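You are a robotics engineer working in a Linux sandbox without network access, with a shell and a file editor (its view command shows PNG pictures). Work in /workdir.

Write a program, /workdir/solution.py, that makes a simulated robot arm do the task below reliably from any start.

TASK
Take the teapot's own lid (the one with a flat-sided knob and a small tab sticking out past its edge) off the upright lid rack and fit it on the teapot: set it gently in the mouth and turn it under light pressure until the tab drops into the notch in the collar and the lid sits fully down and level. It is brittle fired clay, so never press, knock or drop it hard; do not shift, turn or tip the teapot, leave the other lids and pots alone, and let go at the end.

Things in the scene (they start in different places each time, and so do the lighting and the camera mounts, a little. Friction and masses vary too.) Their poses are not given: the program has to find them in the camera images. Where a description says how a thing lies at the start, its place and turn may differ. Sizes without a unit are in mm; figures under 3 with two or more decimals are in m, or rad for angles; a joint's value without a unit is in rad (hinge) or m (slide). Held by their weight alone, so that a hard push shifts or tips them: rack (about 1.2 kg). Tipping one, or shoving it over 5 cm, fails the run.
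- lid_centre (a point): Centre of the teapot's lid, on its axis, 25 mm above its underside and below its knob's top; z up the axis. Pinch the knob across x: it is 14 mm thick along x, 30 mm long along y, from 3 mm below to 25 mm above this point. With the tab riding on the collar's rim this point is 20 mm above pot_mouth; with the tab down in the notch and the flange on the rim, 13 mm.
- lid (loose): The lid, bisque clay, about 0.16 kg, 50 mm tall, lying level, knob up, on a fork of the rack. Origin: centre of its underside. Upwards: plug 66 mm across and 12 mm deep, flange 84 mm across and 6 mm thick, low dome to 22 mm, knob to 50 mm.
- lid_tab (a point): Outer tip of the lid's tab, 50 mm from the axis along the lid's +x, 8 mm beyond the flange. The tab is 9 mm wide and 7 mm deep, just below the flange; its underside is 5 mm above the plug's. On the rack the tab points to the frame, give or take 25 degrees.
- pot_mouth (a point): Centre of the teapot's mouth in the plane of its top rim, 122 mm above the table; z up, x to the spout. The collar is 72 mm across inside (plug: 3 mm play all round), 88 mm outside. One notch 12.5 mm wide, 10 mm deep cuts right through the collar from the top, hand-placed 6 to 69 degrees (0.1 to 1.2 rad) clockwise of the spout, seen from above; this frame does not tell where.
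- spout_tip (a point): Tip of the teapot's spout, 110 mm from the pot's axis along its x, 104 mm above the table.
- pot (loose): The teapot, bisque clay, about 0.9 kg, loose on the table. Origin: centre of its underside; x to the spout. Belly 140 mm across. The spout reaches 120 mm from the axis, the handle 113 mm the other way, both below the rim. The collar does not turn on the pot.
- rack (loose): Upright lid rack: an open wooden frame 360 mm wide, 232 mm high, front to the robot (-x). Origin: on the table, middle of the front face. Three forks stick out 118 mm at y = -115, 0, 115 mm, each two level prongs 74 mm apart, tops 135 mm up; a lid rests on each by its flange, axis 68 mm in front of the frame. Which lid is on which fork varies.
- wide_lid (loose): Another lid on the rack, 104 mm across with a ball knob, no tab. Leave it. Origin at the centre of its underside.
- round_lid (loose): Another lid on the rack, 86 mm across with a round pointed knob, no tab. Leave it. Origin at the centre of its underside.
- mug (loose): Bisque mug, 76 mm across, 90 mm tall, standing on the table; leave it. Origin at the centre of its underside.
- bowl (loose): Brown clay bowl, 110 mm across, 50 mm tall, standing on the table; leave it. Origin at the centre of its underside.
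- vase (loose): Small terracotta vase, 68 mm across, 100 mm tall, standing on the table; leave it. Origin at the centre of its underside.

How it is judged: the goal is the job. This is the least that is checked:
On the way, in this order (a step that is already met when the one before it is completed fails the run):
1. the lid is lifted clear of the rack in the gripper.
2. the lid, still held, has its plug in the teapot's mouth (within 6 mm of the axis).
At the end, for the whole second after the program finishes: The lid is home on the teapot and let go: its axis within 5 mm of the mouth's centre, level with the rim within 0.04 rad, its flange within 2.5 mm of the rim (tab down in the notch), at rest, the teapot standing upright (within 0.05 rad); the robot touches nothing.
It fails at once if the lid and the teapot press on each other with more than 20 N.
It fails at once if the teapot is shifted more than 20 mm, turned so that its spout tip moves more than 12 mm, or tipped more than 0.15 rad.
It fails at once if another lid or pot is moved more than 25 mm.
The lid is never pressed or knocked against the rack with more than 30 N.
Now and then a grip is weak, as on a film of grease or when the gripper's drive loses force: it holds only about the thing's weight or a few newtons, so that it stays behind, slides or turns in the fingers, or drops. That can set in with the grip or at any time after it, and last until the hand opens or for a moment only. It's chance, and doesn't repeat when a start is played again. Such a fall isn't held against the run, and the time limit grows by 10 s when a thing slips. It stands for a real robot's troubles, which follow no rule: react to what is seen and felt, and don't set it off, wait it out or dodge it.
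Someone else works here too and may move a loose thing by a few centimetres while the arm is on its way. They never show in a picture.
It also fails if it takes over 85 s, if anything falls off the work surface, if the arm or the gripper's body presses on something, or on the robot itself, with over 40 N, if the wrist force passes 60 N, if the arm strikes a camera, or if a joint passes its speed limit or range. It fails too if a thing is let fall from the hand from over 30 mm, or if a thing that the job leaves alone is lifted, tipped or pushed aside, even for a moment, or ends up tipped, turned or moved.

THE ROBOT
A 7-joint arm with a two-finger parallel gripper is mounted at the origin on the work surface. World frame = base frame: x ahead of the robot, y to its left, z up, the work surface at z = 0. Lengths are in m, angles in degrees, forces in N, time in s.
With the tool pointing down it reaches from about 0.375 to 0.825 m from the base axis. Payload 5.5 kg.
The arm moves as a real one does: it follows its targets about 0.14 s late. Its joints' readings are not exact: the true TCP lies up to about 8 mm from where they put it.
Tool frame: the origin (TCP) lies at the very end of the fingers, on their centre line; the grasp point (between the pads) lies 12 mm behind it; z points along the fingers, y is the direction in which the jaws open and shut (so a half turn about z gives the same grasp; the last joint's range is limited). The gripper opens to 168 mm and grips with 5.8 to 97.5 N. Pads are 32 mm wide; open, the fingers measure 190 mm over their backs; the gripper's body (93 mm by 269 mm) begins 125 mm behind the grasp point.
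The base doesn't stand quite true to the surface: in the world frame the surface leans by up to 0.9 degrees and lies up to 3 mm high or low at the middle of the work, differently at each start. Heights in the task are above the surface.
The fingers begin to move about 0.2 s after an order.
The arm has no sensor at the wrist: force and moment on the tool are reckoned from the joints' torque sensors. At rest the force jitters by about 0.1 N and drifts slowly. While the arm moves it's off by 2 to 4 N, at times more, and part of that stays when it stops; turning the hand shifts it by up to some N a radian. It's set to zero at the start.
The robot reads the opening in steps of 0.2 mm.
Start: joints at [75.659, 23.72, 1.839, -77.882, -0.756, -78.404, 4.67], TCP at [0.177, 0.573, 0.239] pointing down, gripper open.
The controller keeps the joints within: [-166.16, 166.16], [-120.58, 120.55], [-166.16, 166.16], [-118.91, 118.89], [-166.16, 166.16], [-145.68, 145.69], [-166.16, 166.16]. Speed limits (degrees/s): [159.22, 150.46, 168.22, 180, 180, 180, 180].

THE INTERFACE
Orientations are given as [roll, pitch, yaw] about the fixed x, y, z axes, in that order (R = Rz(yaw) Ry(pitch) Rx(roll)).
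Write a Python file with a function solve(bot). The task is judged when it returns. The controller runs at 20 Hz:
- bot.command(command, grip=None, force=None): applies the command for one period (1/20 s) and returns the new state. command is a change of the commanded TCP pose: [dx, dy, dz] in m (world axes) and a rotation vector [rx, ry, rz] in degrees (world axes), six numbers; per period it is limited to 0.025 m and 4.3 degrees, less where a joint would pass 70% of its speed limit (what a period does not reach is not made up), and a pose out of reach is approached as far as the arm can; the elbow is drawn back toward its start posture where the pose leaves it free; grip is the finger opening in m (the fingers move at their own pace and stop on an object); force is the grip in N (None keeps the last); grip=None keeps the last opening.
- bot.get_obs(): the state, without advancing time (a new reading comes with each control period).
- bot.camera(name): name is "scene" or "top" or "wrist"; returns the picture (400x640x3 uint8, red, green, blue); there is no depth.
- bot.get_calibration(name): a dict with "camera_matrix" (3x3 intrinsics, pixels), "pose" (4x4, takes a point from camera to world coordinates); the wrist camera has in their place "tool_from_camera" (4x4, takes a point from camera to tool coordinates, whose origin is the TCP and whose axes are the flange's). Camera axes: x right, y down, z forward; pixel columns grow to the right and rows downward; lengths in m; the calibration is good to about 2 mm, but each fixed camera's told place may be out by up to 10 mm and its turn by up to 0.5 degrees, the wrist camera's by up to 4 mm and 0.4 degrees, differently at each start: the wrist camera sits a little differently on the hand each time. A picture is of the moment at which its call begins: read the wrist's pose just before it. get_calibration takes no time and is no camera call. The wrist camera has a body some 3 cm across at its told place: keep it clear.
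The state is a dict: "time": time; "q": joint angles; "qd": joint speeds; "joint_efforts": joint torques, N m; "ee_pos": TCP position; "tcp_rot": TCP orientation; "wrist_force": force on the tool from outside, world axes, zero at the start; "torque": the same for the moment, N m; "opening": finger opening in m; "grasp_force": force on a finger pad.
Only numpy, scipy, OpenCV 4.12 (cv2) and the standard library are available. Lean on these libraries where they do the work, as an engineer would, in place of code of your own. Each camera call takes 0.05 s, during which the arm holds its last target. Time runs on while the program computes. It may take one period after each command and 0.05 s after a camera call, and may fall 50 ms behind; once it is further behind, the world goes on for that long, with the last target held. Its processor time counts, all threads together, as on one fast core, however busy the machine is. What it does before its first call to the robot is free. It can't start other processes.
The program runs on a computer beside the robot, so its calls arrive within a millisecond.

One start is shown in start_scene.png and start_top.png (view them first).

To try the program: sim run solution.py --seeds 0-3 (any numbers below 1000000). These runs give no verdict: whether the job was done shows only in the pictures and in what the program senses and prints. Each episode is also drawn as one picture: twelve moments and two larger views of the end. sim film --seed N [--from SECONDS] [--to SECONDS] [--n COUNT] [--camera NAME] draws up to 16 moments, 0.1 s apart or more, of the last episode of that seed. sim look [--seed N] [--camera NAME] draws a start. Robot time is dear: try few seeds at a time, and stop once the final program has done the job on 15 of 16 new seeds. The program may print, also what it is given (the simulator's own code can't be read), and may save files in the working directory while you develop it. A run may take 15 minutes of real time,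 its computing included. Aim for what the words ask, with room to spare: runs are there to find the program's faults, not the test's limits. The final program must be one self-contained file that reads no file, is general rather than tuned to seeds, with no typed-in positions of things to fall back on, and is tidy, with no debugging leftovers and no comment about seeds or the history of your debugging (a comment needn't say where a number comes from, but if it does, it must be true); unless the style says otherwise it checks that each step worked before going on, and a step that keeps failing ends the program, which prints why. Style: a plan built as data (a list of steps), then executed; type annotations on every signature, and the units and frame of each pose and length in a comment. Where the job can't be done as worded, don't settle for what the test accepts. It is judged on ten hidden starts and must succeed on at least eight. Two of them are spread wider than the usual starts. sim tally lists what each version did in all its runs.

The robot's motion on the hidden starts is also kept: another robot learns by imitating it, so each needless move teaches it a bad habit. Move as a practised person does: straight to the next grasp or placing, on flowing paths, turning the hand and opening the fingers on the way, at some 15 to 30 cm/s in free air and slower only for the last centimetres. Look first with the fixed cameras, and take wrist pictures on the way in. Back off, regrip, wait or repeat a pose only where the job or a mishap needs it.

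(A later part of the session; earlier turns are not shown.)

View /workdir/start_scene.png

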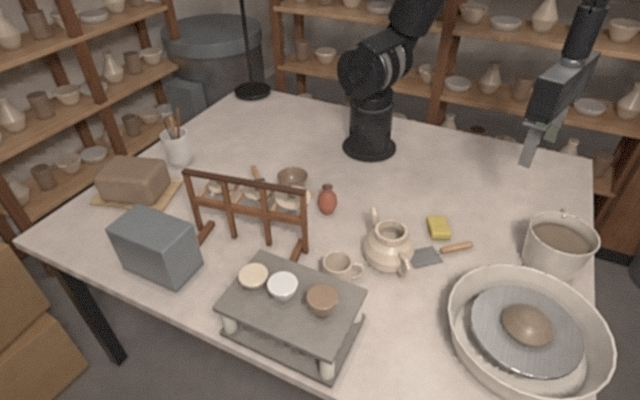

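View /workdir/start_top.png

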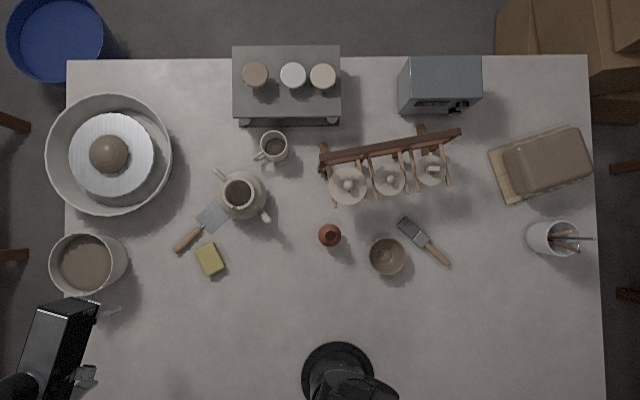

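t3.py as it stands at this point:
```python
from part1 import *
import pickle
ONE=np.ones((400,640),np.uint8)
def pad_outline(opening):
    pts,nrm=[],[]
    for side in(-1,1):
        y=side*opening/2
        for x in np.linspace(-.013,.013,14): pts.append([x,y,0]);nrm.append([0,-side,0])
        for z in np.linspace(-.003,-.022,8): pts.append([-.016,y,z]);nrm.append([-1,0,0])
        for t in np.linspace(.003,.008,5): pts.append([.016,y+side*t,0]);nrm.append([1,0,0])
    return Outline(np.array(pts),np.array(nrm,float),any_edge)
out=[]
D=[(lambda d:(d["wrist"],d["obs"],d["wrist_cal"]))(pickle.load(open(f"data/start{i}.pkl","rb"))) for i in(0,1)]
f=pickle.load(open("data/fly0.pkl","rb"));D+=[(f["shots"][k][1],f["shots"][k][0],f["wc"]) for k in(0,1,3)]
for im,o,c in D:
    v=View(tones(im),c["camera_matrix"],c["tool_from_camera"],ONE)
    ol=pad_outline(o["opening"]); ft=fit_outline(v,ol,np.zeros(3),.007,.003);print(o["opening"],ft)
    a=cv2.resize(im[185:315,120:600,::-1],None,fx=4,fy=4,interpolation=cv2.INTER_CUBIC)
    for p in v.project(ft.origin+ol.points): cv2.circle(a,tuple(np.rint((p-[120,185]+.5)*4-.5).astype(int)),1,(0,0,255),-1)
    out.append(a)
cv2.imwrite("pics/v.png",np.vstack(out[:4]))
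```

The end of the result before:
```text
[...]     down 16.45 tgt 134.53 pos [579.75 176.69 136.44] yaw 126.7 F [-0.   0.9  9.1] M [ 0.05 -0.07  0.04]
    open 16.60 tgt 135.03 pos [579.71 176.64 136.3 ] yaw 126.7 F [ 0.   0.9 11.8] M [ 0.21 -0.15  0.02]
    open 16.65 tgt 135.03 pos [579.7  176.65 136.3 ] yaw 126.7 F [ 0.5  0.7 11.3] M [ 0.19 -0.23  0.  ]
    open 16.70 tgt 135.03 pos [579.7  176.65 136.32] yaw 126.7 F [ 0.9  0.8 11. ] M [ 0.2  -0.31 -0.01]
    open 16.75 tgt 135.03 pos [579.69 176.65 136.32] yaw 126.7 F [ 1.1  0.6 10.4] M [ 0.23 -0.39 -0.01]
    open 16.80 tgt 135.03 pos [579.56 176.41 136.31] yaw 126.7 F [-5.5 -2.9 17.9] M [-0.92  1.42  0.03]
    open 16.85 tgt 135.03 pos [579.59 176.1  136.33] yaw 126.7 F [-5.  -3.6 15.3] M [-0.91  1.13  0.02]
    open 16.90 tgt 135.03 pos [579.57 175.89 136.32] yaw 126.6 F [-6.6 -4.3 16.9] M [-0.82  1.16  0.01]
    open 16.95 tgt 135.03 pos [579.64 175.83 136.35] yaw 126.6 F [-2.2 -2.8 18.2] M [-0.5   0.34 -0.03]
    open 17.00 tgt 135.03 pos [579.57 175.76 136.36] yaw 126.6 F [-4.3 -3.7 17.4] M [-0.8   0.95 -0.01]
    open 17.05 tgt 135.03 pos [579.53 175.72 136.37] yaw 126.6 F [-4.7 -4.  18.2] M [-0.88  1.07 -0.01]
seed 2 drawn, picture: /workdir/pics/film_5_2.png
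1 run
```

```bash
cd /workdir; cat > show.py <<'E'
import pickle,sys,numpy as np,cv2
cal,log=pickle.load(open(f"data/run_{sys.argv[1]}.pkl","rb"));t0,t1=map(float,sys.argv[2:4])
np.set_printoptions(precision=2,suppress=True,linewidth=200)
ims=[];z=None
for e in log:
    o=e[3]
    if not t0<=o["time"]<=t1: continue
    if e[0]=="cmd":
        if len(sys.argv)<5: print(f"{o['time']:.2f} dz {e[1][0][2]*1e3:.2f}",o["ee_pos"]*1e3,o["tcp_rot"],"F",o["wrist_force"].round(1),"M",o["torque"],f"op {o['opening']*1e3:.1f} gf {o['grasp_force']:.1f}")
    elif e[1]=="wrist":
        a=e[2][...,::-1]
        a=a[:310].copy() if sys.argv[-1]=="full" else cv2.resize(a[90:310,220:490],None,fx=2,fy=2,interpolation=cv2.INTER_CUBIC)
        cv2.putText(a,f"{o['time']:.2f}",(3,18),0,.6,(0,255,0),2);ims.append(a)
if ims:
    if len(ims)>16: ims=[ims[i] for i in np.linspace(0,len(ims)-1,16).astype(int)]
    while len(ims)%4: ims.append(ims[0]*0)
    cv2.imwrite("pics/v.png",np.vstack([np.hstack(ims[i:i+4]) for i in range(0,len(ims),4)]))
E
python3 show.py d87116 4.4 6.2;python3 show.py d87116 16.4 18;python3 show.py d87116 4.2 20 q
```

View /workdir/pics/v.png

View /workdir/pics/film_5_2.png

```text
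4.40 dz -5.24 [ 498.52 -256.23  180.51] [-179.98    0.     36.99] F [ 1.8 -0.3  1.9] M [-0.13  0.01  0.1 ] op 50.0 gf 0.0
4.45 dz -4.03 [ 499.32 -256.73  179.84] [179.89  -0.04  36.32] F [-0.3 -0.   2.4] M [-0.22 -0.01  0.03] op 50.0 gf 0.0
4.50 dz -4.06 [ 500.25 -256.59  177.6 ] [179.78  -0.09  35.99] F [-1.8  0.2  1.8] M [-0.15 -0.12 -0.1 ] op 50.0 gf 0.0
4.60 dz -5.64 [ 500.61 -253.88  169.69] [179.93  -0.06  35.95] F [ 0.2 -1.8 -0.3] M [ 0.11  0.01 -0.08] op 50.0 gf 0.0
4.65 dz -2.81 [ 500.85 -252.78  165.88] [-179.99   -0.04   36.1 ] F [-0.4 -2.4  0.8] M [ 0.11 -0.08 -0.15] op 50.0 gf 0.0
4.70 dz -2.33 [ 501.11 -252.57  162.13] [-179.99   -0.02   36.42] F [ 1.3 -2.4  0.3] M [ 0.07 -0.03 -0.03] op 50.0 gf 0.0
4.80 dz -3.26 [ 500.6  -252.42  155.87] [-179.9     0.02   36.99] F [ 0.3 -1.  -0.4] M [ 0.03  0.01 -0.01] op 50.0 gf 0.0
4.85 dz -1.59 [ 500.61 -252.63  153.89] [-179.91    0.     37.03] F [ 0.2 -1.1  0.7] M [-0.02 -0.06 -0.05] op 50.0 gf 0.0
4.90 dz -1.33 [ 500.68 -253.27  152.18] [-179.96   -0.01   36.97] F [ 0.2 -1.8  0.5] M [-0.   -0.06 -0.06] op 50.0 gf 0.0
5.00 dz -1.85 [ 500.22 -254.01  149.13] [-179.98    0.01   36.61] F [-0.4  0.  -0.8] M [-0.01  0.01 -0.02] op 50.0 gf 0.0
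5.05 dz -0.90 [ 500.19 -254.09  147.97] [-179.99    0.01   36.48] F [-0.6 -1.1  0.3] M [ 0.   -0.05 -0.07] op 50.0 gf 0.0
5.10 dz -0.76 [ 500.21 -254.25  146.77] [-180.      0.01   36.36] F [ 0.1 -1.9 -0.2] M [ 0.04 -0.02 -0.07] op 50.0 gf 0.0
5.20 dz -0.16 [ 499.85 -253.99  144.25] [-179.93    0.06   36.23] F [-1.  -1.4  0.9] M [-0.04 -0.12 -0.14] op 50.0 gf 0.0
5.25 dz 0.00 [ 499.66 -253.82  143.34] [-179.89    0.08   36.19] F [-1.  -1.5  0.7] M [ 0.   -0.1  -0.14] op 50.0 gf 0.0
5.30 dz 0.00 [ 499.43 -253.91  142.59] [-179.86    0.13   36.14] F [-1.  -0.7  0.6] M [-0.06 -0.1  -0.1 ] op 50.0 gf 0.0
5.35 dz 0.00 [ 499.27 -254.    142.11] [-179.84    0.16   36.12] F [-1.5 -1.1  1.5] M [-0.06 -0.18 -0.15] op 50.0 gf 0.2
5.40 dz 0.00 [ 499.29 -253.97  142.03] [-179.84    0.16   36.11] F [-1.7 -0.8  2.4] M [-0.08 -0.11 -0.14] op 50.0 gf 0.4
5.45 dz 0.00 [ 499.5  -254.02  142.3 ] [-179.87    0.13   36.11] F [-1.3 -0.9  0.8] M [-0.11 -0.16 -0.13] op 45.3 gf 0.1
5.50 dz 0.00 [ 499.69 -253.99  142.74] [-179.9     0.09   36.1 ] F [-1.4 -1.5  1.2] M [-0.12 -0.18 -0.16] op 36.4 gf 0.1
5.55 dz 0.00 [ 499.81 -253.97  143.22] [-179.93    0.06   36.1 ] F [-2.4 -0.2  3.2] M [ 0.29  0.14 -0.14] op 26.3 gf 1.5
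5.60 dz 0.00 [ 499.85 -253.97  143.73] [-179.95    0.03   36.1 ] F [-5.6  4.3 12.7] M [ 0.97  0.96 -0.14] op 15.6 gf 12.7
5.65 dz 0.00 [ 500.17 -254.16  144.05] [179.99  -0.01  36.09] F [ 0.1 -1.3 -0.3] M [-0.08 -0.22 -0.1 ] op 13.9 gf 30.6
5.70 dz 1.38 [ 500.09 -254.09  144.06] [180.    -0.01  36.08] F [-0.4 -1.2  0.7] M [-0.12 -0.14 -0.09] op 13.9 gf 30.6
5.75 dz 2.75 [ 500.07 -254.19  144.26] [179.99  -0.    36.09] F [-1.3 -1.6 -1.3] M [-0.04 -0.04 -0.12] op 13.9 gf 30.6
5.85 dz 10.98 [ 501.08 -254.7   145.94] [179.85  -0.08  36.08] F [ 0.9 -2.1 -2. ] M [-0.09 -0.31 -0.1 ] op 13.9 gf 30.6
5.90 dz 6.86 [ 499.41 -254.07  147.77] [-179.99    0.01   36.06] F [-1.9  0.5 -4.4] M [-0.03 -0.14 -0.12] op 13.9 gf 30.6
5.95 dz 8.23 [ 497.26 -253.28  152.15] [-179.75    0.16   36.03] F [-0.5 -0.5 -5.8] M [0.21 0.25 0.03] op 13.9 gf 30.5
6.05 dz 21.92 [ 498.96 -253.98  166.7 ] [-179.94    0.05   36.07] F [-0.7 -1.6 -2.7] M [-0.02 -0.24 -0.15] op 13.9 gf 30.6
6.10 dz 12.33 [ 499.2  -253.88  175.17] [-179.94    0.03   36.13] F [-0.4 -1.2 -5.9] M [ 0.13 -0.05 -0.11] op 13.9 gf 30.6
6.15 dz 13.70 [ 498.65 -253.64  186.2 ] [-179.86    0.09   36.32] F [-0.6 -0.1 -4.6] M [ 0.12  0.1  -0.02] op 13.9 gf 30.6
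16.40 dz -0.25 [579.81 176.74 136.72] [179.89   0.03 126.66] F [0.4 0.1 3.9] M [ 0.02 -0.12 -0.01] op 13.9 gf 25.7
16.45 dz -0.25 [579.75 176.69 136.44] [179.9    0.03 126.66] F [-0.   0.9  9.1] M [ 0.05 -0.07  0.04] op 13.9 gf 28.2
16.50 dz 0.50 [579.74 176.66 136.31] [179.9    0.03 126.66] F [-0.2  0.5 12. ] M [0.11 0.1  0.  ] op 13.9 gf 29.5
16.60 dz 0.00 [579.71 176.64 136.3 ] [179.9    0.04 126.66] F [ 0.   0.9 11.8] M [ 0.21 -0.15  0.02] op 13.9 gf 29.7
16.65 dz 0.00 [579.7  176.65 136.3 ] [179.89   0.04 126.66] F [ 0.5  0.7 11.3] M [ 0.19 -0.23  0.  ] op 13.9 gf 29.7
16.70 dz 0.00 [579.7  176.65 136.32] [179.89   0.04 126.67] F [ 0.9  0.8 11. ] M [ 0.2  -0.31 -0.01] op 13.9 gf 29.6
16.75 dz 0.00 [579.69 176.65 136.32] [179.89   0.04 126.67] F [ 1.1  0.6 10.4] M [ 0.23 -0.39 -0.01] op 13.9 gf 29.6
16.80 dz 0.00 [579.56 176.41 136.31] [179.91   0.05 126.67] F [-5.5 -2.9 17.9] M [-0.92  1.42  0.03] op 18.7 gf 8.5
16.85 dz 0.00 [579.59 176.1  136.33] [179.91   0.07 126.65] F [-5.  -3.6 15.3] M [-0.91  1.13  0.02] op 27.4 gf 7.2
16.90 dz 0.00 [579.57 175.89 136.32] [179.92   0.07 126.64] F [-6.6 -4.3 16.9] M [-0.82  1.16  0.01] op 37.6 gf 8.0
16.95 dz 0.00 [579.64 175.83 136.35] [179.92   0.08 126.64] F [-2.2 -2.8 18.2] M [-0.5   0.34 -0.03] op 45.6 gf 8.5
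17.00 dz 0.00 [579.57 175.76 136.36] [179.92   0.09 126.65] F [-4.3 -3.7 17.4] M [-0.8   0.95 -0.01] op 48.3 gf 8.8
17.05 dz 0.00 [579.53 175.72 136.37] [179.93   0.09 126.64] F [-4.7 -4.  18.2] M [-0.88  1.07 -0.01] op 49.4 gf 9.3
17.15 dz 1.38 [579.46 175.68 136.39] [179.93   0.09 126.64] F [-4.7 -3.5 16.6] M [-0.87  1.    0.  ] op 49.9 gf 8.6
17.20 dz 8.25 [579.43 175.67 136.4 ] [179.93   0.09 126.64] F [-4.5 -3.8 16.2] M [-0.93  0.96  0.  ] op 49.9 gf 8.4
17.25 dz 5.50 [579.11 175.57 136.6 ] [179.98   0.07 126.64] F [ 2.1 -2.8  4.5] M [-0.46 -0.53 -0.12] op 49.9 gf 3.2
17.30 dz 6.88 [577.94 175.51 138.11] [-179.84   -0.02  126.62] F [ 1.1  0.5 -2.8] M [-0.02 -0.05 -0.01] op 50.0 gf 0.2
17.35 dz 5.94 [576.75 175.14 141.94] [-179.64   -0.09  126.6 ] F [-0.7  0.8 -2.4] M [-0.04 -0.    0.05] op 50.0 gf 0.1
17.40 dz 5.10 [576.78 175.05 148.02] [-179.6    -0.09  126.6 ] F [-0.6  0.4 -3.1] M [-0.13  0.15  0.03] op 50.0 gf 0.0
17.45 dz 4.39 [577.74 175.3  155.28] [-179.73   -0.04  126.59] F [ 0.9  2.1 -1.8] M [-0.16  0.11  0.11] op 50.0 gf 0.0
17.50 dz 3.78 [578.81 175.61 162.55] [-179.9     0.02  126.58] F [ 0.7  0.2 -0.2] M [-0.04  0.03  0.  ] op 50.0 gf 0.0
17.55 dz 3.25 [579.54 175.93 168.98] [179.96   0.06 126.59] F [-1.  -0.3 -0.3] M [-0.08 -0.    0.04] op 50.0 gf 0.0
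17.60 dz 2.80 [579.8  176.5  174.17] [179.88   0.07 126.62] F [ 0.8 -0.4  1.3] M [-0.01 -0.03 -0.05] op 50.0 gf 0.0
17.65 dz 2.41 [579.67 177.2  178.16] [179.86   0.05 126.68] F [ 0.6  1.2 -0.2] M [-0.1   0.07  0.06] op 50.0 gf 0.0
17.70 dz 2.07 [579.31 177.81 181.19] [179.88   0.02 126.74] F [ 0.8 -0.  -0.5] M [-0.02  0.06 -0.04] op 50.0 gf 0.0
17.75 dz 1.78 [578.89 178.18 183.59] [179.92  -0.01 126.79] F [ 0.6  1.3 -1.9] M [-0.13  0.15  0.05] op 50.0 gf 0.0
17.80 dz 1.53 [578.52 178.35 185.59] [179.96  -0.03 126.81] F [-1.2  0.3 -0.2] M [-0.03 -0.03  0.06] op 50.0 gf 0.0
17.85 dz 1.32 [578.27 178.3  187.37] [179.99  -0.05 126.81] F [ 0.2 -0.2 -0.5] M [-0.02  0.04 -0.03] op 50.0 gf 0.0
17.90 dz 1.13 [578.2  178.02 189.  ] [-179.99   -0.05  126.79] F [-0.1  1.  -1.2] M [-0.09  0.08  0.05] op 50.0 gf 0.0
17.95 dz 0.98 [578.26 177.59 190.48] [-179.99   -0.05  126.75] F [-0.3 -0.  -1.2] M [-0.06  0.07  0.01] op 50.0 gf 0.0
18.00 dz 0.84 [578.4  177.11 191.81] [-179.99   -0.05  126.71] F [ 0.9  0.8 -1.1] M [-0.1   0.1   0.03] op 50.0 gf 0.0
```

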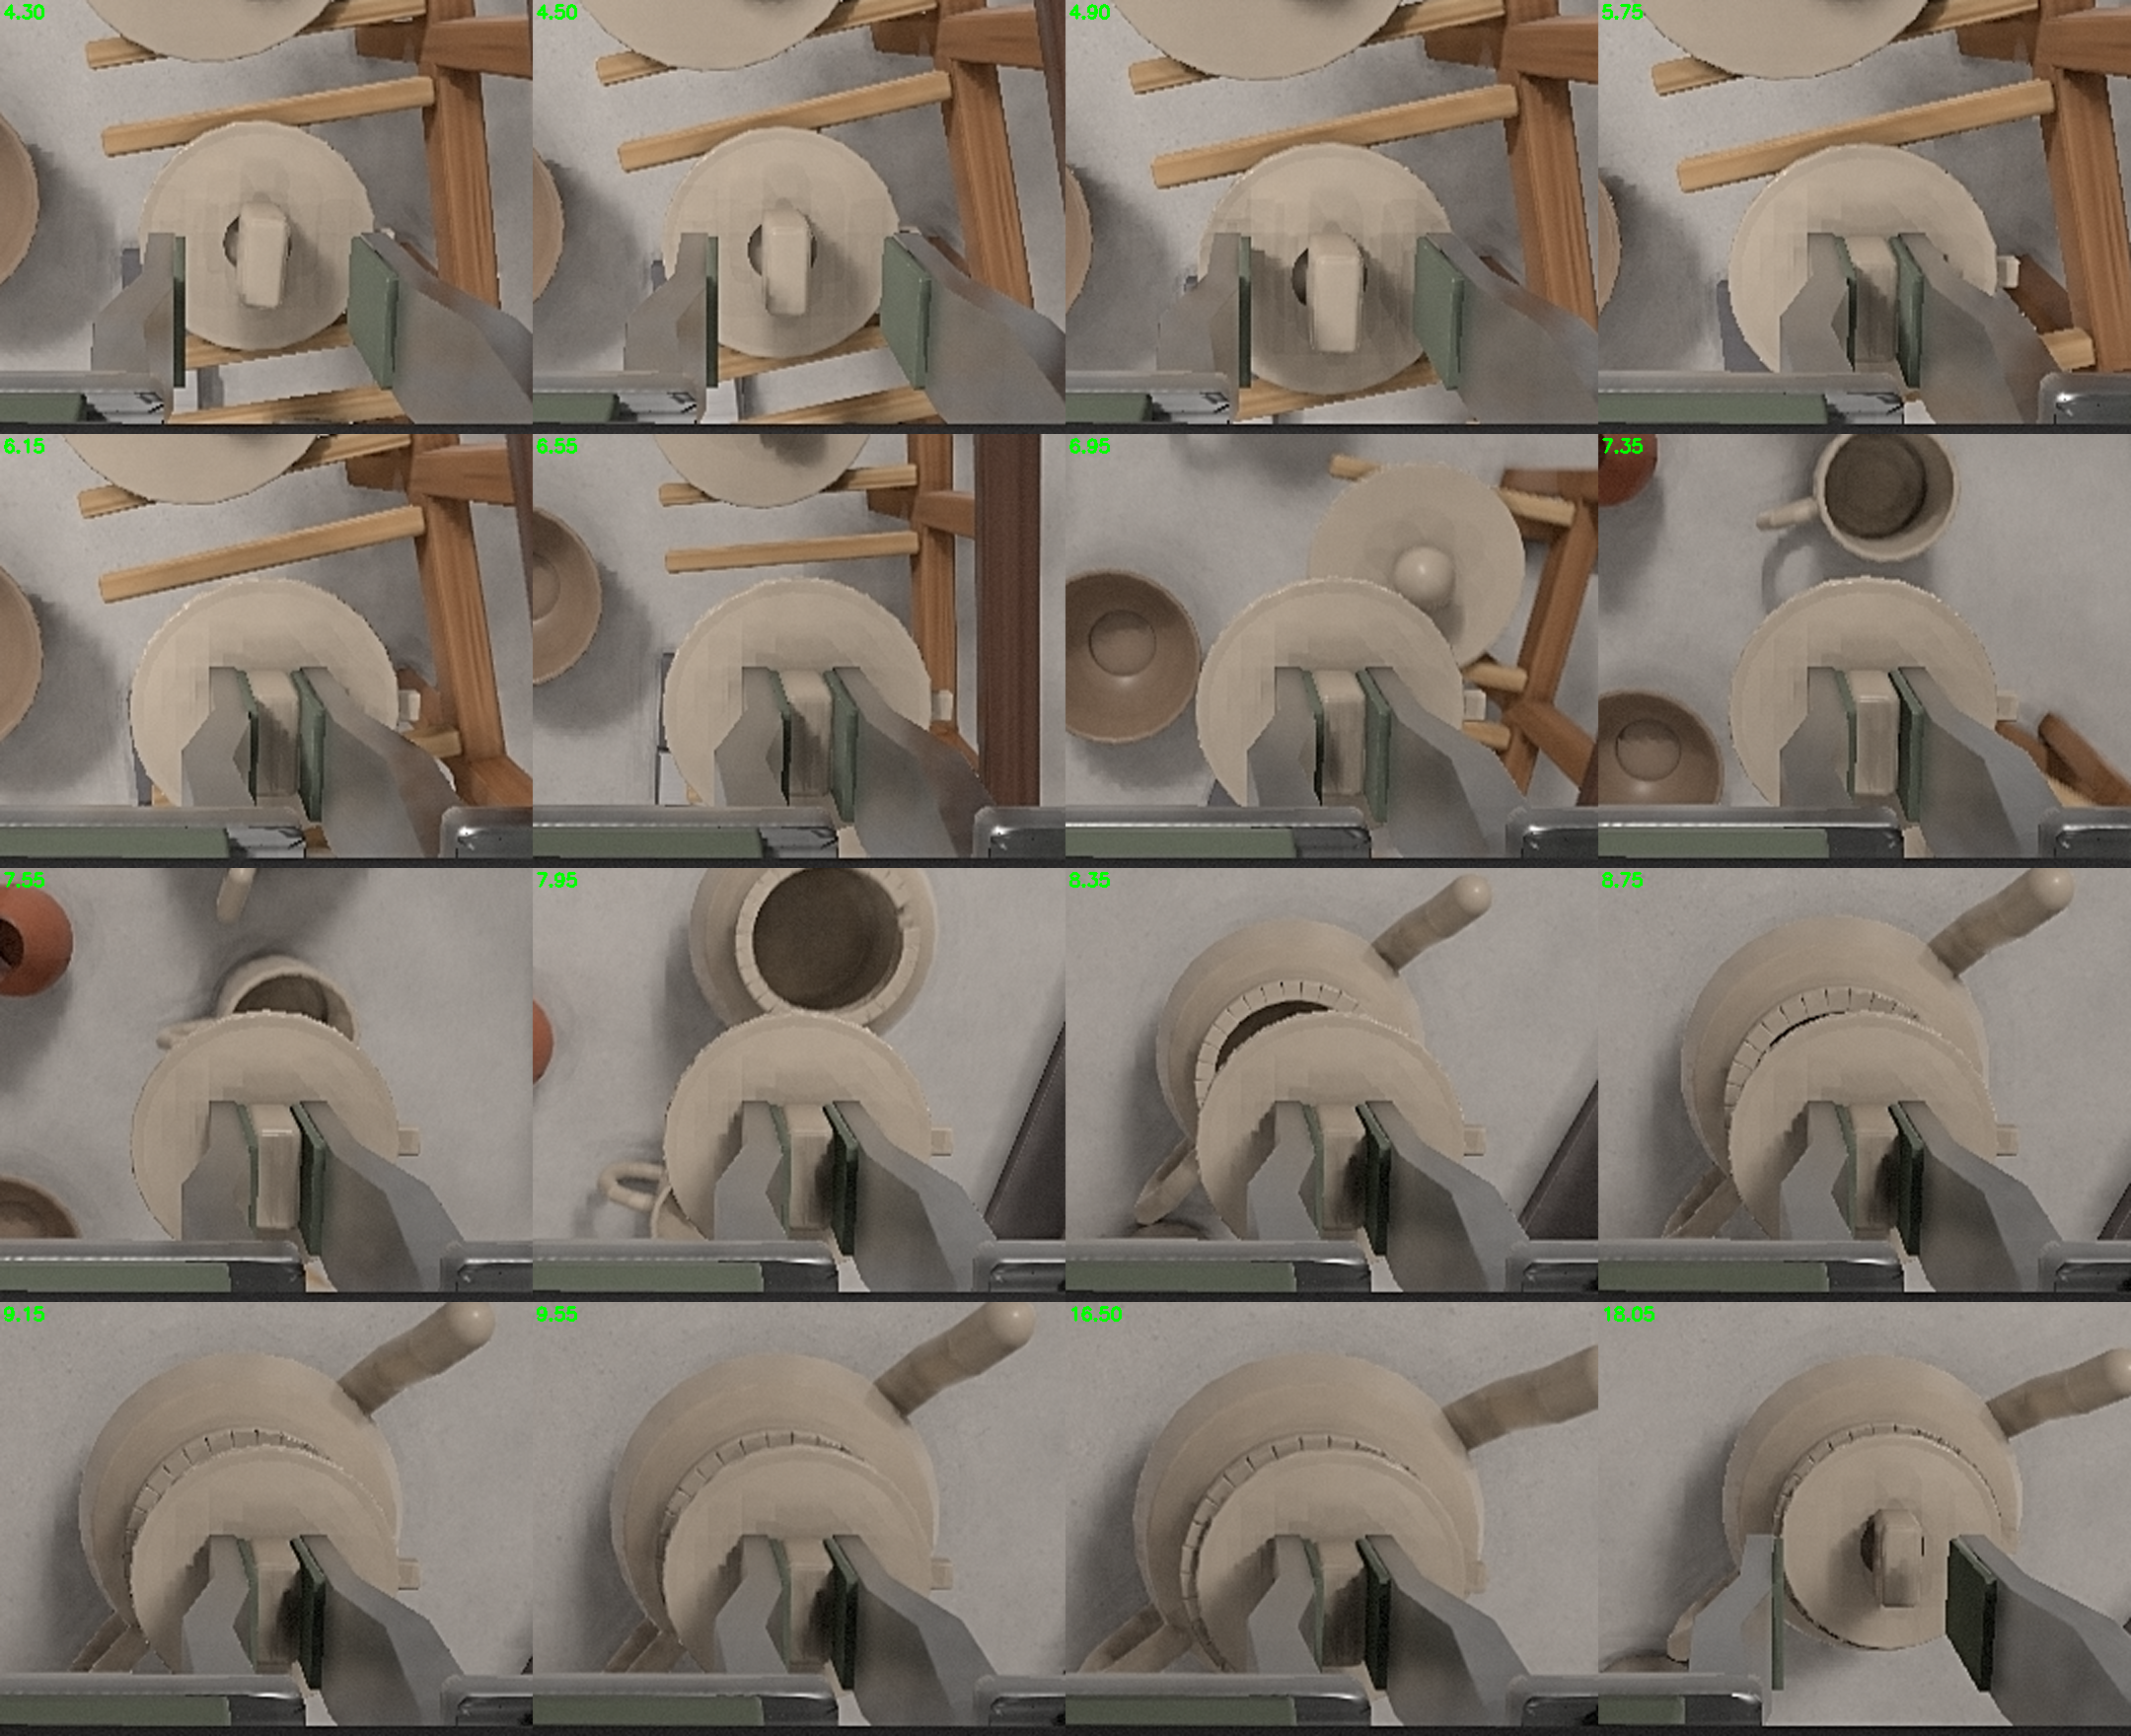

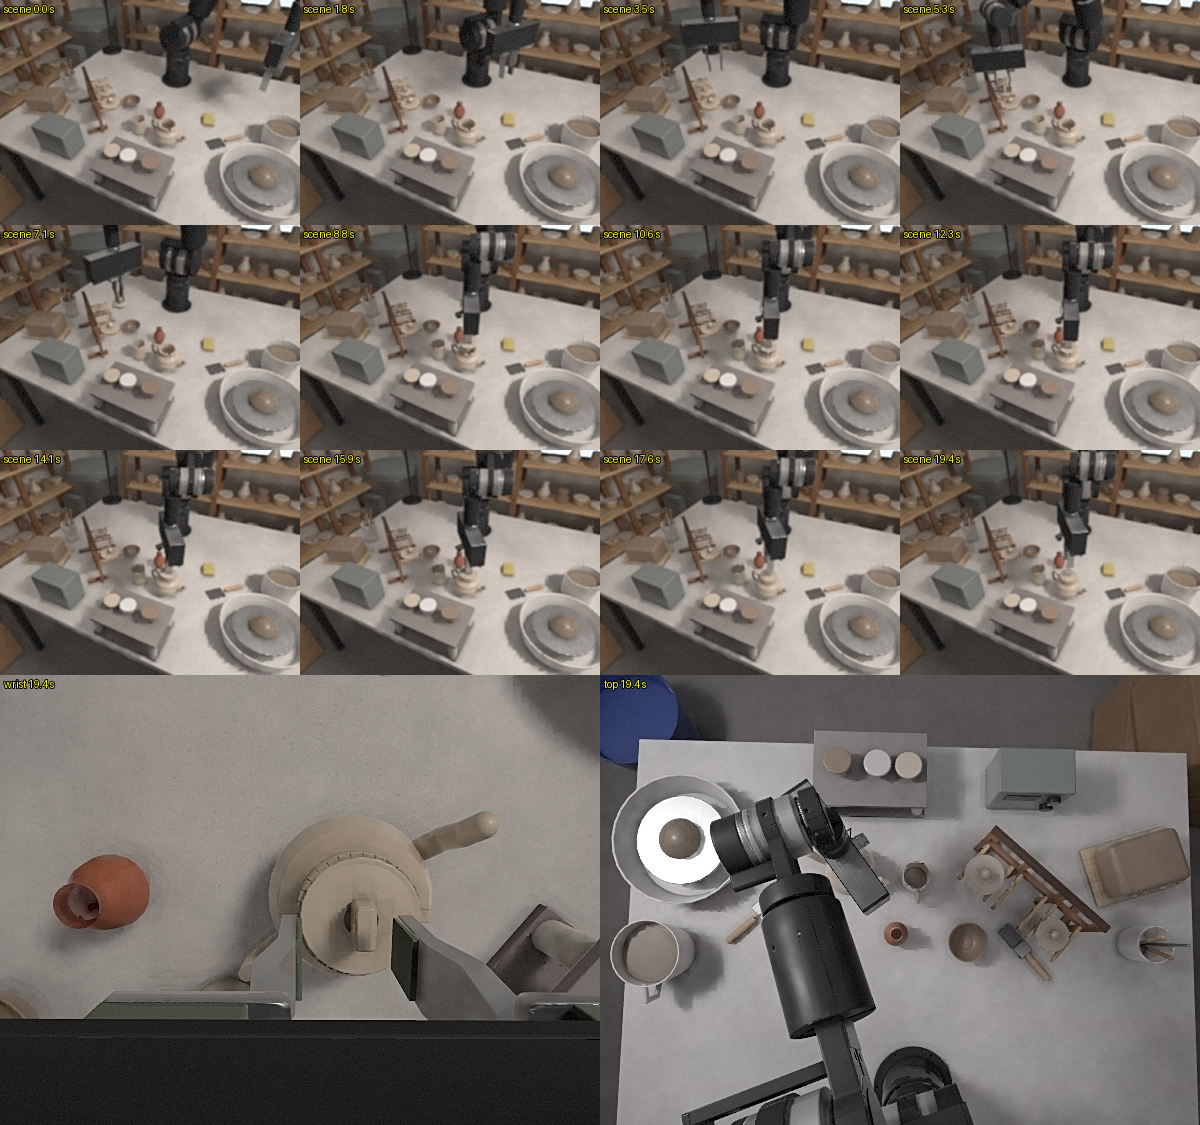

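```bash
cd /workdir; cat > rp.py <<'E'
import pickle,sys,numpy as np,cv2,importlib
S=importlib.import_module("sol")
class Fake:
    def __init__(s,cal): s.cal=cal
    def get_obs(s): return s.o
    def get_calibration(s,n): return s.cal[n]
    def camera(s,n): return s.im
def load(name):
    cal,log=pickle.load(open(f"data/run_{name}.pkl","rb"))
    shots=[e for e in log if e[0]=="cam" and e[1]=="wrist"]
    b=Fake(cal);b.o,b.im=shots[0][3],shots[0][2]
    r=S.Robot(b);r.align_wrist_camera()
    def at(t):
        e=min(shots,key=lambda e:abs(e[3]["time"]-t));b.o,b.im=e[3],e[2]
        return r.wrist_view(),e[2]
    return r,at,[e[3]["time"] for e in shots],log
def crop(v,im,c,pts,half=90,z=5):
    u=np.rint(v.project(c)).astype(int)-half
    M=np.array([[z,0,-u[0]*z],[0,z,-u[1]*z]],float)
    im=im.copy(); im[v.clear==0,2]=200
    a=cv2.warpAffine(im[...,::-1].copy(),M,(2*half*z,)*2,flags=cv2.INTER_CUBIC)
    for P,col in pts:
        for p in v.project(P): cv2.circle(a,tuple(np.rint((p-u)*z).astype(int)),1,col,-1)
    return a
E
cat part1.py part2.py > sol.py
cat > t4.py <<'E'
from rp import *
from sol import *
r,at,ts,log=load("d87116");out=[]
def knob(o,tab): return np.array([o+KNOB_TOP*UP+a*heading(tab)+b*heading(tab+np.pi/2) for a in(-.007,.007) for b in np.linspace(-.015,.015,9)])
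for t,g,tab in((3.9,[.5,-.2545,.1165],-54),(4.5,[.5,-.2545,.1165],-54),(7.55,None,0)):
    v,im=at(t)
    if g is None: g=r.to_world(np.array([-.0007,0,.0266]));tab=np.degrees(r.pose[3])-90
    g=np.array(g);f=fit_outline(v,flange_outline(v,g),g,.003,.008);print(f)
    out.append(crop(v,im,g,[(f.origin+flange_outline(v,g).points,(0,0,255)),(knob(f.origin,np.radians(tab)),(255,0,0))],75,4))
for t in (7.75,7.95,9.35):
    v,im=at(t);g=np.array([0.5794,0.1757,0.1241])
    out.append(crop(v,im,g-[0,0,.04],[(g+mouth_outline(v,g).points,(0,0,255)),(g+.044*heading(BEARINGS[::4]),(255,0,0)),(g+belly_outline(v,g).points,(0,255,0))],100,3))
cv2.imwrite("pics/v.png",np.vstack([np.hstack(out[:3]),np.hstack(out[3:])]))
E
python3 t4.py
```

View /workdir/pics/v.png

```text
Fit(origin=array([ 0.50063935, -0.25461301,  0.11599065]), support=0.9746835443037974, seen=0.8777777777777778)
Fit(origin=array([ 0.49979266, -0.25419366,  0.11670493]), support=1.0, seen=0.7)
Fit(origin=array([0.54686794, 0.00201473, 0.26192062]), support=0.9310344827586207, seen=0.6444444444444445)
```

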